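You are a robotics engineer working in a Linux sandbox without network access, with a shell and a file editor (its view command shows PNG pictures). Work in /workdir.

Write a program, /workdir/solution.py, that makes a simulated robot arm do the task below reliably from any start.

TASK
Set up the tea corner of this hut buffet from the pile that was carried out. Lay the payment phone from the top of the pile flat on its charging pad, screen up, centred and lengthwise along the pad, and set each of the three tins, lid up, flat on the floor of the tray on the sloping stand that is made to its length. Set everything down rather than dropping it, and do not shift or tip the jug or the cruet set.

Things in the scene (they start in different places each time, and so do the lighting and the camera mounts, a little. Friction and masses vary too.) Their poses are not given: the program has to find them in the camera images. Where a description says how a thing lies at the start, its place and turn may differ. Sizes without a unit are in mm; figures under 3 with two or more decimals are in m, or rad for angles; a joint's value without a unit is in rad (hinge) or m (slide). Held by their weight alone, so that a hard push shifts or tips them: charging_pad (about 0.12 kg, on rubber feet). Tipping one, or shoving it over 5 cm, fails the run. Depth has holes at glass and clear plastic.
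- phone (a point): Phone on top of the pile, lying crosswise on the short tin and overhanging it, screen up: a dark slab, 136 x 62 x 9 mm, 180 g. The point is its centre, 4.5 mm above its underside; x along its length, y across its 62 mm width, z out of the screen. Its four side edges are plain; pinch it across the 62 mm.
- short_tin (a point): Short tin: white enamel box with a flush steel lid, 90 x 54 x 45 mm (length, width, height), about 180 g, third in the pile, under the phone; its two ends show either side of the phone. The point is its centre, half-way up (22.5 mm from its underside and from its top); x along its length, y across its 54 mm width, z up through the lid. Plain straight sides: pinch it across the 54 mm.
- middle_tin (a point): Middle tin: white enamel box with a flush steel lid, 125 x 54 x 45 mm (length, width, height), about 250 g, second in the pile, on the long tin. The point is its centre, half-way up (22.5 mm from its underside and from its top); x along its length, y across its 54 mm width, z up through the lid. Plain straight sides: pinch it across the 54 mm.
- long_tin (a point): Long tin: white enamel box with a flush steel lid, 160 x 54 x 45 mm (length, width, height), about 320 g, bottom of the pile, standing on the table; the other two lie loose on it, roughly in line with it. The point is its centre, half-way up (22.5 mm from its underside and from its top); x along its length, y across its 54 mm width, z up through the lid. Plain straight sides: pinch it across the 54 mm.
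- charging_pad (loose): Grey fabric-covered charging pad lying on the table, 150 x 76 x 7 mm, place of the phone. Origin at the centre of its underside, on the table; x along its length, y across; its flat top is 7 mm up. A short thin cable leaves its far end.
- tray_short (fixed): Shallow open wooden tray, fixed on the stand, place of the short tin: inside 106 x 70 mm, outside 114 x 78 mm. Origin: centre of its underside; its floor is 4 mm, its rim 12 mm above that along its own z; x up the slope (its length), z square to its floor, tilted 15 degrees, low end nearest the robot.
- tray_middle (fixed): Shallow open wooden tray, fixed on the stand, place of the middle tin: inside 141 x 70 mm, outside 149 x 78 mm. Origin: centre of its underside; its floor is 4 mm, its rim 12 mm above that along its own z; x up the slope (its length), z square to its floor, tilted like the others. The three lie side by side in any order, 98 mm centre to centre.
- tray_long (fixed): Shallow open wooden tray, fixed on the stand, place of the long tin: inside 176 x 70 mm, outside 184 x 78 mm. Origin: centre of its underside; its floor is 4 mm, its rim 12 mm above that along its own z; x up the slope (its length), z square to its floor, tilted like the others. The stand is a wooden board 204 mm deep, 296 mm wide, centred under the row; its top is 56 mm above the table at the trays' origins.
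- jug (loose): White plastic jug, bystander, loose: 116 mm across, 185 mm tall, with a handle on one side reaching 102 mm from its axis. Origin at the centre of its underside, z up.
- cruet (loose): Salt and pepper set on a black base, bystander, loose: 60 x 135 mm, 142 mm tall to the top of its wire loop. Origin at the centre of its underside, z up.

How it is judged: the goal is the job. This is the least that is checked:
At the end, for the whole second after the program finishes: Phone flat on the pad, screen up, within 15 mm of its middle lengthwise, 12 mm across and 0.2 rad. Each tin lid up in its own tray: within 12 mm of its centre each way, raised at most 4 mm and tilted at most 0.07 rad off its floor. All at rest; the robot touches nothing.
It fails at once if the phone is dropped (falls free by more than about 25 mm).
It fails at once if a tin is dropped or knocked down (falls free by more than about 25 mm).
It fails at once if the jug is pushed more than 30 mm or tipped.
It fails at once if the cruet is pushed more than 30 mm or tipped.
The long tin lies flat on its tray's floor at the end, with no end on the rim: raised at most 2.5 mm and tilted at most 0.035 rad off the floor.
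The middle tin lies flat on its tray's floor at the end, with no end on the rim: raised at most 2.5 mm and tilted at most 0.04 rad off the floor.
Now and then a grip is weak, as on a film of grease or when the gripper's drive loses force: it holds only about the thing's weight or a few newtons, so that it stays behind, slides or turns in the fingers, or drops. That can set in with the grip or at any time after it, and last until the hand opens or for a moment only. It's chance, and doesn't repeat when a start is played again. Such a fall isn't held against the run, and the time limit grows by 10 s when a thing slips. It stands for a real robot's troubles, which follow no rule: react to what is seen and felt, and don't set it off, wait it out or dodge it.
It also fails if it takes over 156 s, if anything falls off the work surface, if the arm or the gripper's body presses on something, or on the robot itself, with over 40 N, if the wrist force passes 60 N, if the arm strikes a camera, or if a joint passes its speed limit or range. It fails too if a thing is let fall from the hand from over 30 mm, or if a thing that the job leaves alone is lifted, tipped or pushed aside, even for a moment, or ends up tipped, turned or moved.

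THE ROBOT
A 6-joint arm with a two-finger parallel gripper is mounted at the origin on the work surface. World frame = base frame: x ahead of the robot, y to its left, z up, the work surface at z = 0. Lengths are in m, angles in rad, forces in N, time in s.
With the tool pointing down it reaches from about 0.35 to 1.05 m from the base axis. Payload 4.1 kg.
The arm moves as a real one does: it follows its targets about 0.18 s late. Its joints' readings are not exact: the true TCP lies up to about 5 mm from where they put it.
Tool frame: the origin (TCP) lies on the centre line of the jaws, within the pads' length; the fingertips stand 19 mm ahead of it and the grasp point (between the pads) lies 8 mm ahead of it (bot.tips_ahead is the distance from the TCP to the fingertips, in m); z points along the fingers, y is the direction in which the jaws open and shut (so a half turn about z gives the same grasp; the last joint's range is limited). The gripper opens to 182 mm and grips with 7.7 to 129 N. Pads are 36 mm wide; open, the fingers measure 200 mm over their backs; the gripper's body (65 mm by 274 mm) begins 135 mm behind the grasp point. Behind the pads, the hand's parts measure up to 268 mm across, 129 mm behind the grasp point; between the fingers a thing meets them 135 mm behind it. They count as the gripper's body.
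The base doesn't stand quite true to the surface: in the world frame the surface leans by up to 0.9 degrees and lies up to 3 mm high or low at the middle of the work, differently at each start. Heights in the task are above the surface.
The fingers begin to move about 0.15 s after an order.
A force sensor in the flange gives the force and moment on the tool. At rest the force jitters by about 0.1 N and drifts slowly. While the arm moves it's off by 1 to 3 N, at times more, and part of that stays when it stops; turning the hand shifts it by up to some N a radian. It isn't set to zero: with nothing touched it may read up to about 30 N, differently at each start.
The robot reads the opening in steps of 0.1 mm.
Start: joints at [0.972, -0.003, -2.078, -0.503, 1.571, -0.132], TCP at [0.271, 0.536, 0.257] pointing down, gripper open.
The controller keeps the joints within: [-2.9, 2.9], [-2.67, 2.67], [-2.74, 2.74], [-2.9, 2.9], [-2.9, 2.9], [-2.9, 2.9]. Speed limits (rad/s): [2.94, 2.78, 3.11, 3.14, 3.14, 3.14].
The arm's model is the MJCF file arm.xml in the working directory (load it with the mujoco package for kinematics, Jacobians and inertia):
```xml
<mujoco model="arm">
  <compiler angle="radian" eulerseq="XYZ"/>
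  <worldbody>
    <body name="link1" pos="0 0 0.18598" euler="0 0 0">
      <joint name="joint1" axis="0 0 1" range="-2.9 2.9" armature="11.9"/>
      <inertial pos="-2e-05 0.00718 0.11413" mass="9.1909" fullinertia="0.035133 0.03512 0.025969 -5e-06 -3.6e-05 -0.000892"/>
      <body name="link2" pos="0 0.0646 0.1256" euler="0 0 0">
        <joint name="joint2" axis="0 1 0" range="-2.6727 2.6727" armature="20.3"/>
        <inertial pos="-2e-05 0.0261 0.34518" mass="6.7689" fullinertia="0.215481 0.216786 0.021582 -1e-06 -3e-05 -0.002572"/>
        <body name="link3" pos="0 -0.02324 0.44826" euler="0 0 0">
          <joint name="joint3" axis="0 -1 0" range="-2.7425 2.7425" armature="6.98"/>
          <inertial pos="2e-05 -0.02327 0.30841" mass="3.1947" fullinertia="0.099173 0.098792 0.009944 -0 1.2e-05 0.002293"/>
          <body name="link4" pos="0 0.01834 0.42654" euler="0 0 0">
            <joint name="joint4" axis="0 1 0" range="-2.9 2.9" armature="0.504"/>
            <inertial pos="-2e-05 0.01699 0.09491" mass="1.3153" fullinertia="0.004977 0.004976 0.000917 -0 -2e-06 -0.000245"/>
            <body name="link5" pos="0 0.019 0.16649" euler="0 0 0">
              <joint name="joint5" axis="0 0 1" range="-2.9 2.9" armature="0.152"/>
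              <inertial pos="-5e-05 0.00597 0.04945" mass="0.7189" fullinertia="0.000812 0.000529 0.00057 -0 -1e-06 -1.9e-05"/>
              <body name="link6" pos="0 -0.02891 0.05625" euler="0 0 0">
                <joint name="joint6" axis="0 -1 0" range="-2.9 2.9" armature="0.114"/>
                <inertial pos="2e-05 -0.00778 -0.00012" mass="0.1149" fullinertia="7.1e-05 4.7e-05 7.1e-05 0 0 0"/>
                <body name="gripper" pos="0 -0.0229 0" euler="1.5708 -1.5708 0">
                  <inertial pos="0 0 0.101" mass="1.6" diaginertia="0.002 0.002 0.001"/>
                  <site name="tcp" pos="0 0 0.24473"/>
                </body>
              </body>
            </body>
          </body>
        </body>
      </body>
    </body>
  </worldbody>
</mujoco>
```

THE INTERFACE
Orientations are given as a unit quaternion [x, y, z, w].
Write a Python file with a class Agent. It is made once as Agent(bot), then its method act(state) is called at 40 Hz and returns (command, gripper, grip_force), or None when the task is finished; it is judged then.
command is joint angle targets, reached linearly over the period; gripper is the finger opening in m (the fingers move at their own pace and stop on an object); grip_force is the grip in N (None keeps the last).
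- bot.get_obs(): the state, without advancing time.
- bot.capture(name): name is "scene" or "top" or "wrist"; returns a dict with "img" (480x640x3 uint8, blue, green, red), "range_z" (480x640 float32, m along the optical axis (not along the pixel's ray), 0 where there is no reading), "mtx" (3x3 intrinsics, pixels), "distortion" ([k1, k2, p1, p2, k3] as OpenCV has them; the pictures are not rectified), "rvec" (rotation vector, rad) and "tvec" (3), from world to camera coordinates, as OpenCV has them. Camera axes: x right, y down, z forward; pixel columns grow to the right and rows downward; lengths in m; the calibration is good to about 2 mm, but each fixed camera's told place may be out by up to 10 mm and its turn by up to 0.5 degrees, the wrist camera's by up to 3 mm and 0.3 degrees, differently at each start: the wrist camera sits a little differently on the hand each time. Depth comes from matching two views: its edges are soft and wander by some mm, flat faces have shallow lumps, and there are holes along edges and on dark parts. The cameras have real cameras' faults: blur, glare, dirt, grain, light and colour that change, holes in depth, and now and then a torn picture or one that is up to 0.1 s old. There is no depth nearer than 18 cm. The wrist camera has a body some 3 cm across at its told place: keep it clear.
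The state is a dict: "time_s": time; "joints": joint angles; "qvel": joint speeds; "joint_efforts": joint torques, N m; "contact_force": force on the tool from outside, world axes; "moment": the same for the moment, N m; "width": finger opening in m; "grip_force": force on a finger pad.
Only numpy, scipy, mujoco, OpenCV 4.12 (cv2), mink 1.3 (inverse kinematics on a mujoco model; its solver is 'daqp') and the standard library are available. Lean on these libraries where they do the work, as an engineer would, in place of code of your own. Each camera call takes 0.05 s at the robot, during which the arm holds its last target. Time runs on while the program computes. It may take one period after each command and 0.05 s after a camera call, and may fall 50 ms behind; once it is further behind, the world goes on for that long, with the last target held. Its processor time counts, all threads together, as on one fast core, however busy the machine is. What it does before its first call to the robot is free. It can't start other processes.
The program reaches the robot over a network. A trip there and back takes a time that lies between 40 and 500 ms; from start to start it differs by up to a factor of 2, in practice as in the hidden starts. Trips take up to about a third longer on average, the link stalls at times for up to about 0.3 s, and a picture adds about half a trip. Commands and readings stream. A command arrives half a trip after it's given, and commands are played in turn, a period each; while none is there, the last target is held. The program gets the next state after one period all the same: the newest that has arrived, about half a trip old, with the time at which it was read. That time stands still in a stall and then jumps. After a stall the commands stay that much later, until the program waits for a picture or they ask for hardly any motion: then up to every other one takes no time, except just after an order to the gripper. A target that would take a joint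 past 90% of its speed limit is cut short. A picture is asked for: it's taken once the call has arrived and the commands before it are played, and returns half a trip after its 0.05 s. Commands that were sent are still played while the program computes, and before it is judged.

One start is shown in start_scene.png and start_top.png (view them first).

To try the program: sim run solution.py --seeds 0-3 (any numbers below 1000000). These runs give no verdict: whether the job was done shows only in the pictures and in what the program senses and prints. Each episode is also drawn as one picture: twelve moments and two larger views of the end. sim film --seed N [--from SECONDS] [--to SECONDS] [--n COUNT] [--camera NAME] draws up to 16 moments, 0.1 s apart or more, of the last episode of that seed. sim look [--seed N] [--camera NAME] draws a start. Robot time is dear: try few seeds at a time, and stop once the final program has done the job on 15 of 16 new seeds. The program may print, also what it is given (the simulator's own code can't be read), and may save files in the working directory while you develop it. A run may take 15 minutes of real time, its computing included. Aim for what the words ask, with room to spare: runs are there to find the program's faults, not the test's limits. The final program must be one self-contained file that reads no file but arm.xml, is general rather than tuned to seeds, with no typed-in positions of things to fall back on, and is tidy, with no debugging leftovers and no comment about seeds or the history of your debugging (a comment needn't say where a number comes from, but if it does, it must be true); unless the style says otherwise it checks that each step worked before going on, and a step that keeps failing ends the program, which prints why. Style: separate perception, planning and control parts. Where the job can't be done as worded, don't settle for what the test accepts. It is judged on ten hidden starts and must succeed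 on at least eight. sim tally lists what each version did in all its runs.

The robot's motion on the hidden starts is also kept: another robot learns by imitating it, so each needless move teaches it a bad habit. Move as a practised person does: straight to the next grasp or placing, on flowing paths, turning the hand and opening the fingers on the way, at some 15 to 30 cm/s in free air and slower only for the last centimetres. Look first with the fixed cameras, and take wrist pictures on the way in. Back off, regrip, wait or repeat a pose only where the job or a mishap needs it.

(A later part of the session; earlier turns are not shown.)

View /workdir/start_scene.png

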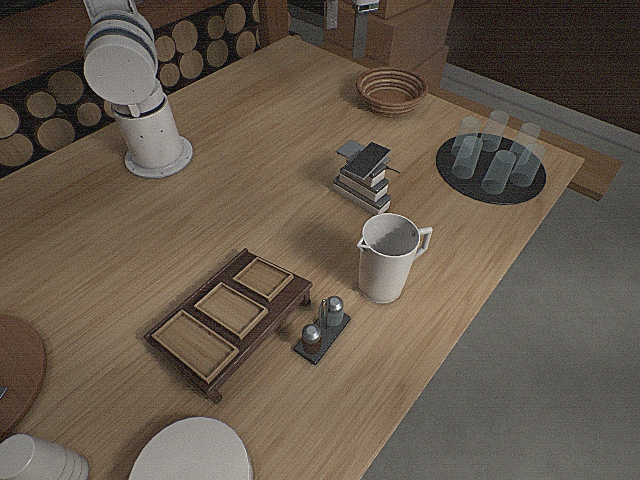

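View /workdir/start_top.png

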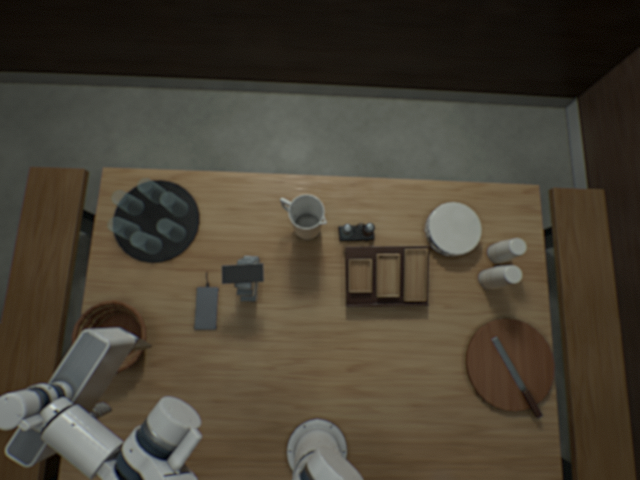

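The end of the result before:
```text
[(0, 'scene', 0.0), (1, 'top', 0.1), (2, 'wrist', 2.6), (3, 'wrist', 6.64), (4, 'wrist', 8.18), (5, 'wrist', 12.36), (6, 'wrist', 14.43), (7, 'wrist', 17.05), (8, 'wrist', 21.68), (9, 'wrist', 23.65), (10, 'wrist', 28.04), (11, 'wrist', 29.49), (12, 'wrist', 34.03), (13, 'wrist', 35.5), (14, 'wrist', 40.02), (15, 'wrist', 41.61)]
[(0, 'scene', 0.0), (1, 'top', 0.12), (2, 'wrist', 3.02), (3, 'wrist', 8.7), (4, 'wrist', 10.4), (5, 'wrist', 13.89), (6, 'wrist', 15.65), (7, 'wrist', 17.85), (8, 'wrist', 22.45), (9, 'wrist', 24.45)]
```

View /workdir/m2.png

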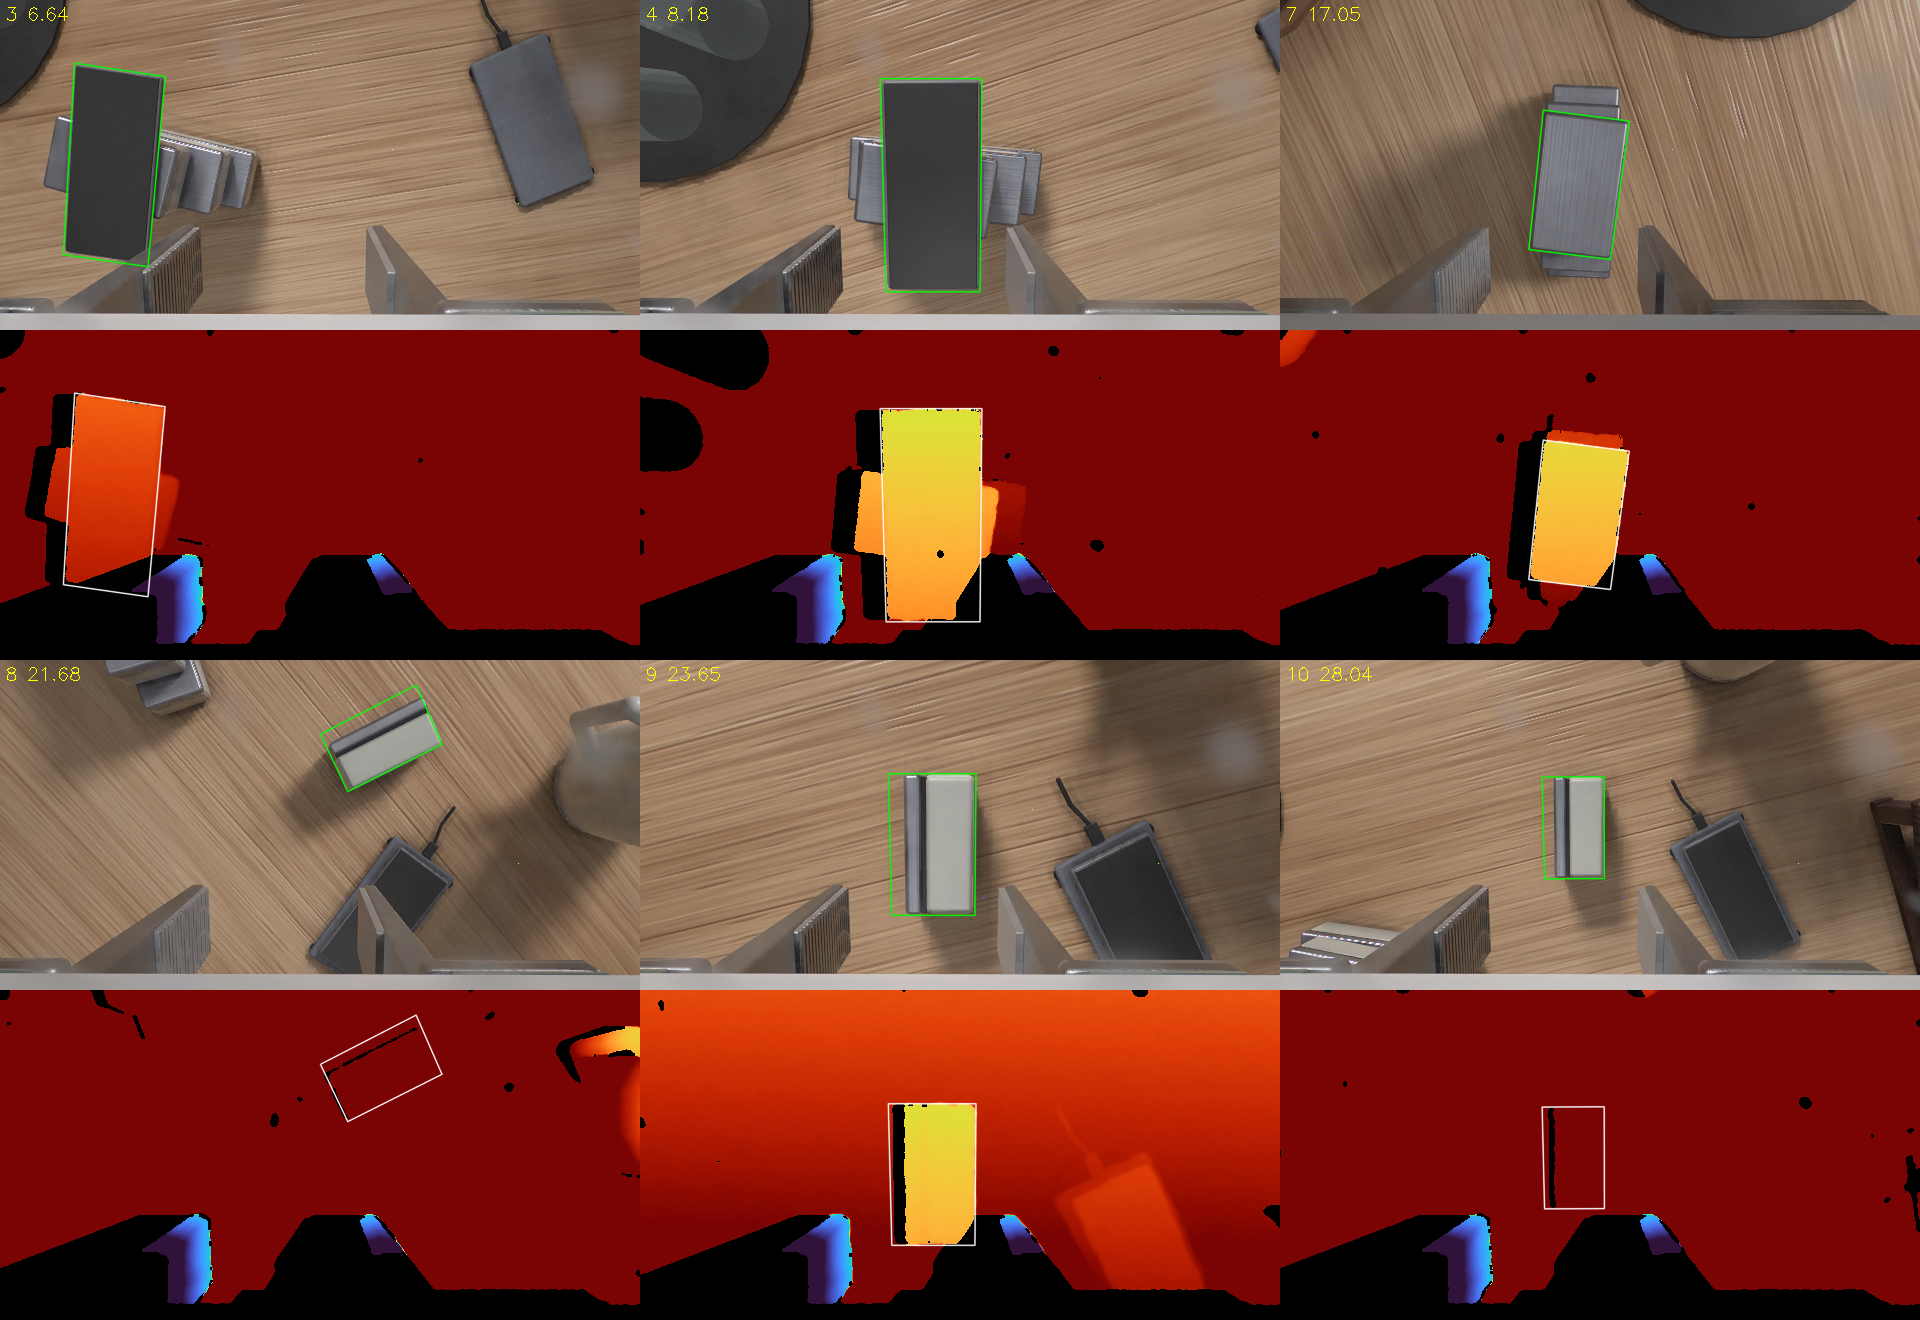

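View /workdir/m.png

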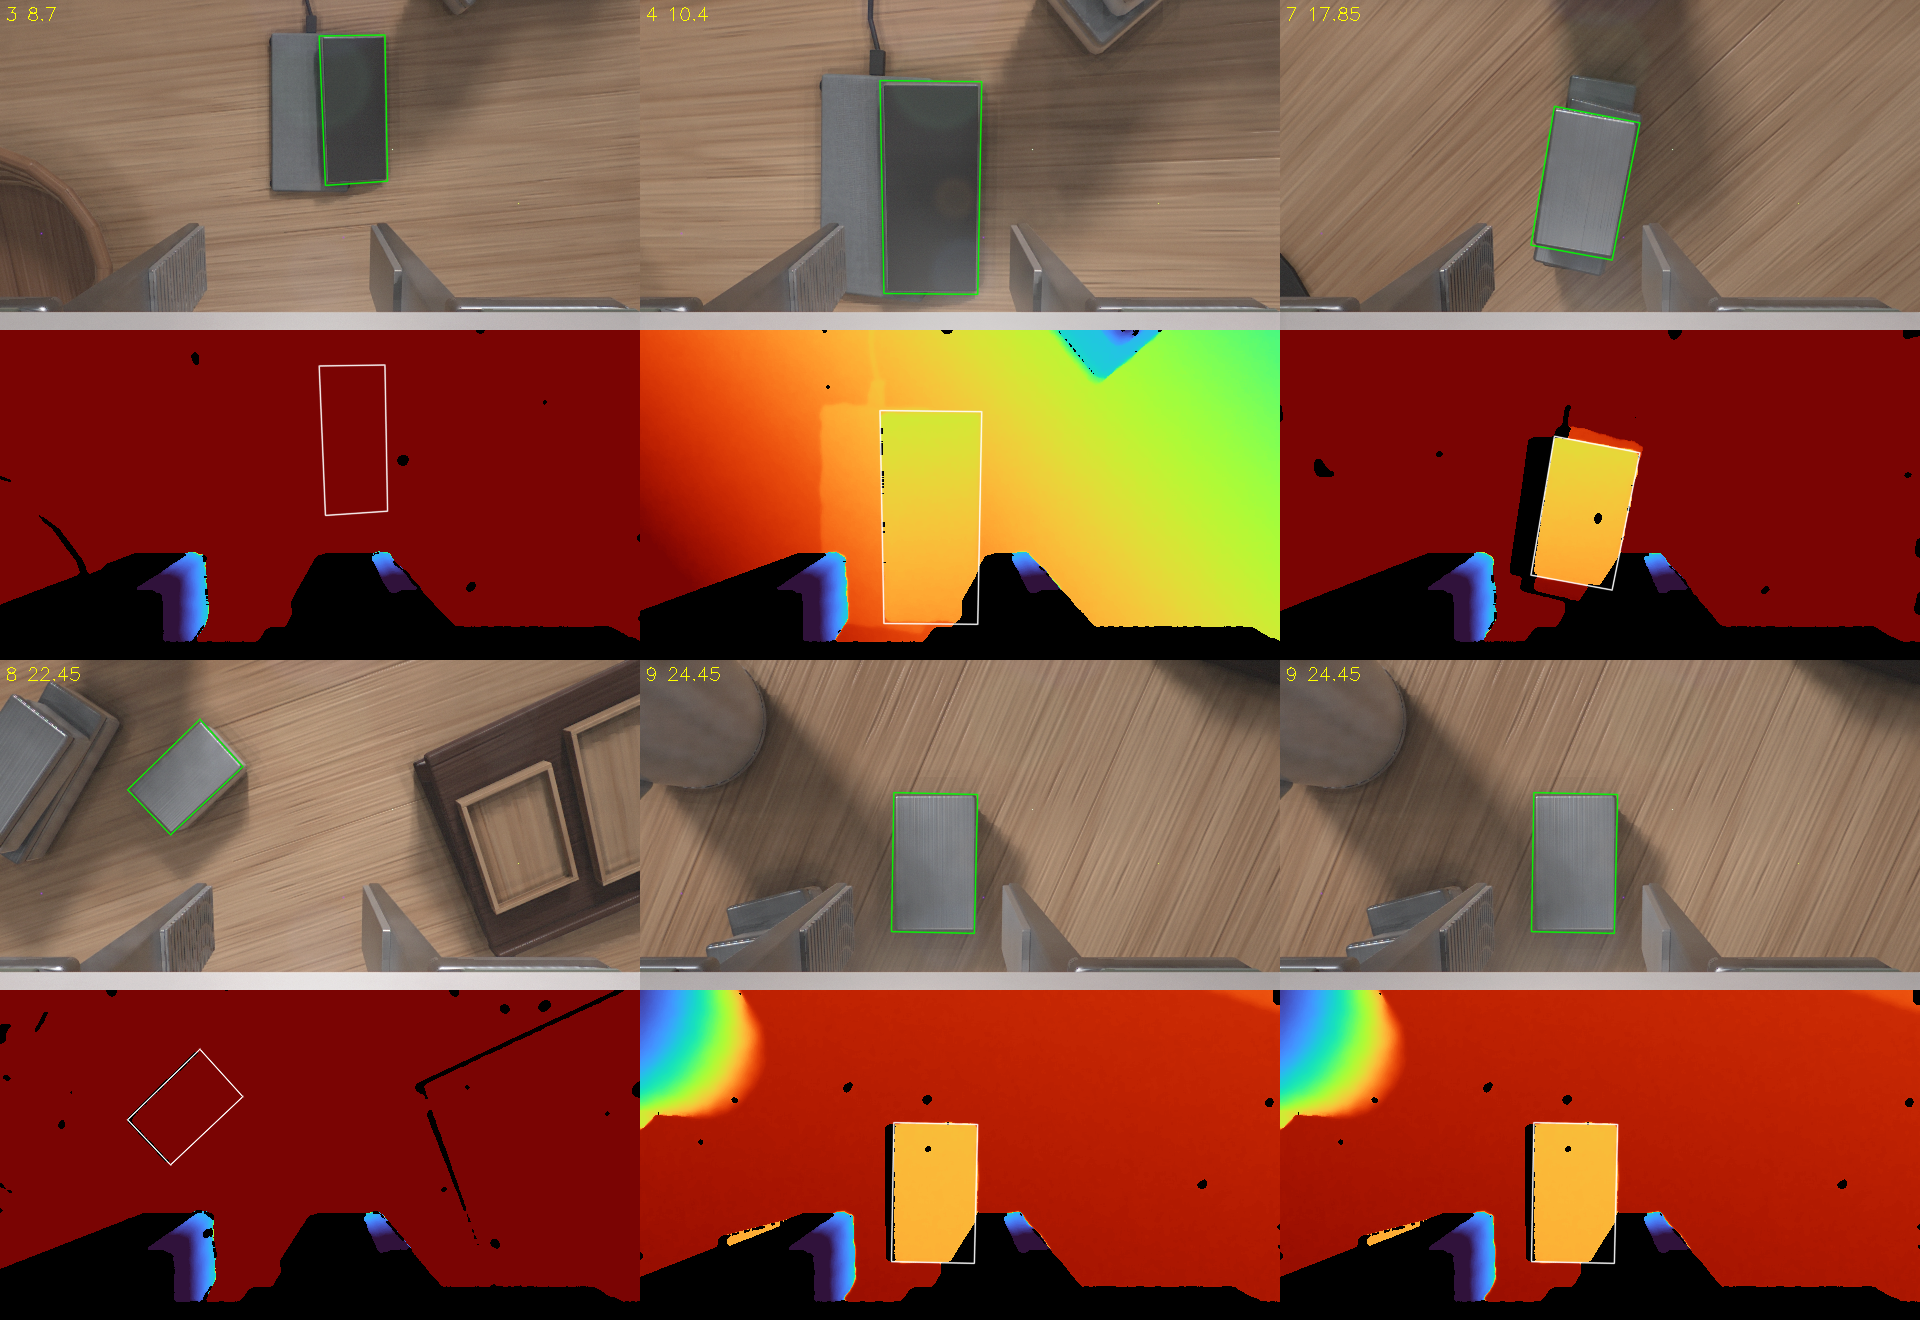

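```bash
cd /workdir; cat > rc.py <<'E'
import pickle,numpy as np,solution as S,time
np.set_printoptions(precision=3,suppress=True,linewidth=200)
K=S.Kinematics(.019)
def ik(p):
    az=np.arctan2(p[1,3],p[0,3]); q=np.array([az,0,-2.,-.45,1.57,az-S.angles(p)[0]])
    for i in range(6):
        try: q=K.solve(p,q)
        except S.Failure: q=K.configuration.q.copy()
    return q
for s in range(1,17):
    D,_=pickle.load(open(f'data/p{s}.pkl','rb')); sc=S.survey(S.View(D[1][1]),S.View(D[0][1]))
    j=sc.clutter[(sc.clutter[:,2]>.15)&(abs(sc.clutter[:,1])<.3)]
    print(s,'stand',sc.stand[:2,3],'pile',sc.things[0].pose[:2,3],'pad',sc.pad[:2,3],'jug dist %.3f'%np.linalg.norm(j[:,:2]-sc.things[0].pose[:2,3],axis=1).min(),np.array([[ik(sc.goal(t)@S.shift(b,0,h))[2] for b,h in((0,0),(-.02,.065))] for t in sc.things[1:]]).ravel())
t=time.time()
for i in range(100): K.solve(K.forward([0,0,-2,-.4,1.5,0]),np.array([0,0,-2,-.4,1.5,0.01]))
print((time.time()-t)*10,'ms')
E
python rc.py
```

```text
1 stand [ 0.627 -0.171] pile [0.466 0.236] pad [0.55  0.407] jug dist 0.323 [-2.321 -2.374 -2.423 -2.479 -2.185 -2.234]
2 stand [ 0.52  -0.313] pile [0.514 0.282] pad [0.64  0.101] jug dist 0.274 [-2.315 -2.362 -2.515 -2.571 -2.434 -2.486]
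3 stand [ 0.524 -0.237] pile [0.523 0.237] pad [0.601 0.377] jug dist 0.214 [-2.371 -2.409 -2.507 -2.549 -2.606 -2.652]
4 stand [ 0.666 -0.096] pile [0.669 0.171] pad [0.493 0.301] jug dist 0.132 [-2.284 -2.355 -2.257 -2.327 -2.271 -2.34 ]
5 stand [ 0.628 -0.208] pile [0.543 0.281] pad [0.59  0.081] jug dist 0.190 [-2.353 -2.421 -2.224 -2.286 -2.309 -2.373]
6 stand [ 0.482 -0.219] pile [0.457 0.449] pad [0.512 0.229] jug dist 0.378 [-2.498 -2.532 -2.7   -2.74  -2.62  -2.657]
7 stand [ 0.578 -0.246] pile [0.516 0.098] pad [0.609 0.354] jug dist 0.182 [-2.291 -2.346 -2.388 -2.447 -2.445 -2.507]
8 stand [ 0.527 -0.252] pile [0.562 0.399] pad [0.549 0.046] jug dist 0.368 [-2.315 -2.348 -2.599 -2.638 -2.473 -2.509]
9 stand [ 0.445 -0.283] pile [0.621 0.199] pad [0.475 0.392] jug dist 0.138 [-2.743 -2.743 -2.592 -2.604 -2.411 -2.424]
10 stand [ 0.474 -0.133] pile [0.498 0.425] pad [0.516 0.115] jug dist 0.347 [-2.664 -2.703 -2.73  -2.743 -2.724 -2.743]
11 stand [ 0.453 -0.247] pile [0.416 0.216] pad [0.629 0.232] jug dist 0.321 [-2.66  -2.698 -2.551 -2.586 -2.722 -2.743]
12 stand [ 0.562 -0.268] pile [0.572 0.245] pad [0.54  0.397] jug dist 0.193 [-2.401 -2.458 -2.465 -2.526 -2.296 -2.349]
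13 stand [ 0.567 -0.184] pile [0.557 0.395] pad [0.555 0.128] jug dist 0.272 [-2.508 -2.568 -2.471 -2.529 -2.391 -2.445]
14 stand [ 0.508 -0.206] pile [0.487 0.247] pad [0.604 0.088] jug dist 0.303 [-2.409 -2.437 -2.681 -2.714 -2.562 -2.593]
15 stand [ 0.632 -0.072] pile [0.498 0.449] pad [0.586 0.238] jug dist 0.432 [-2.333 -2.399 -2.375 -2.442 -2.375 -2.443]
16 stand [ 0.454 -0.264] pile [0.476 0.31 ] pad [0.559 0.058] jug dist 0.345 [-2.624 -2.654 -2.725 -2.743 -2.483 -2.512]
0.16058921813964844 ms
```

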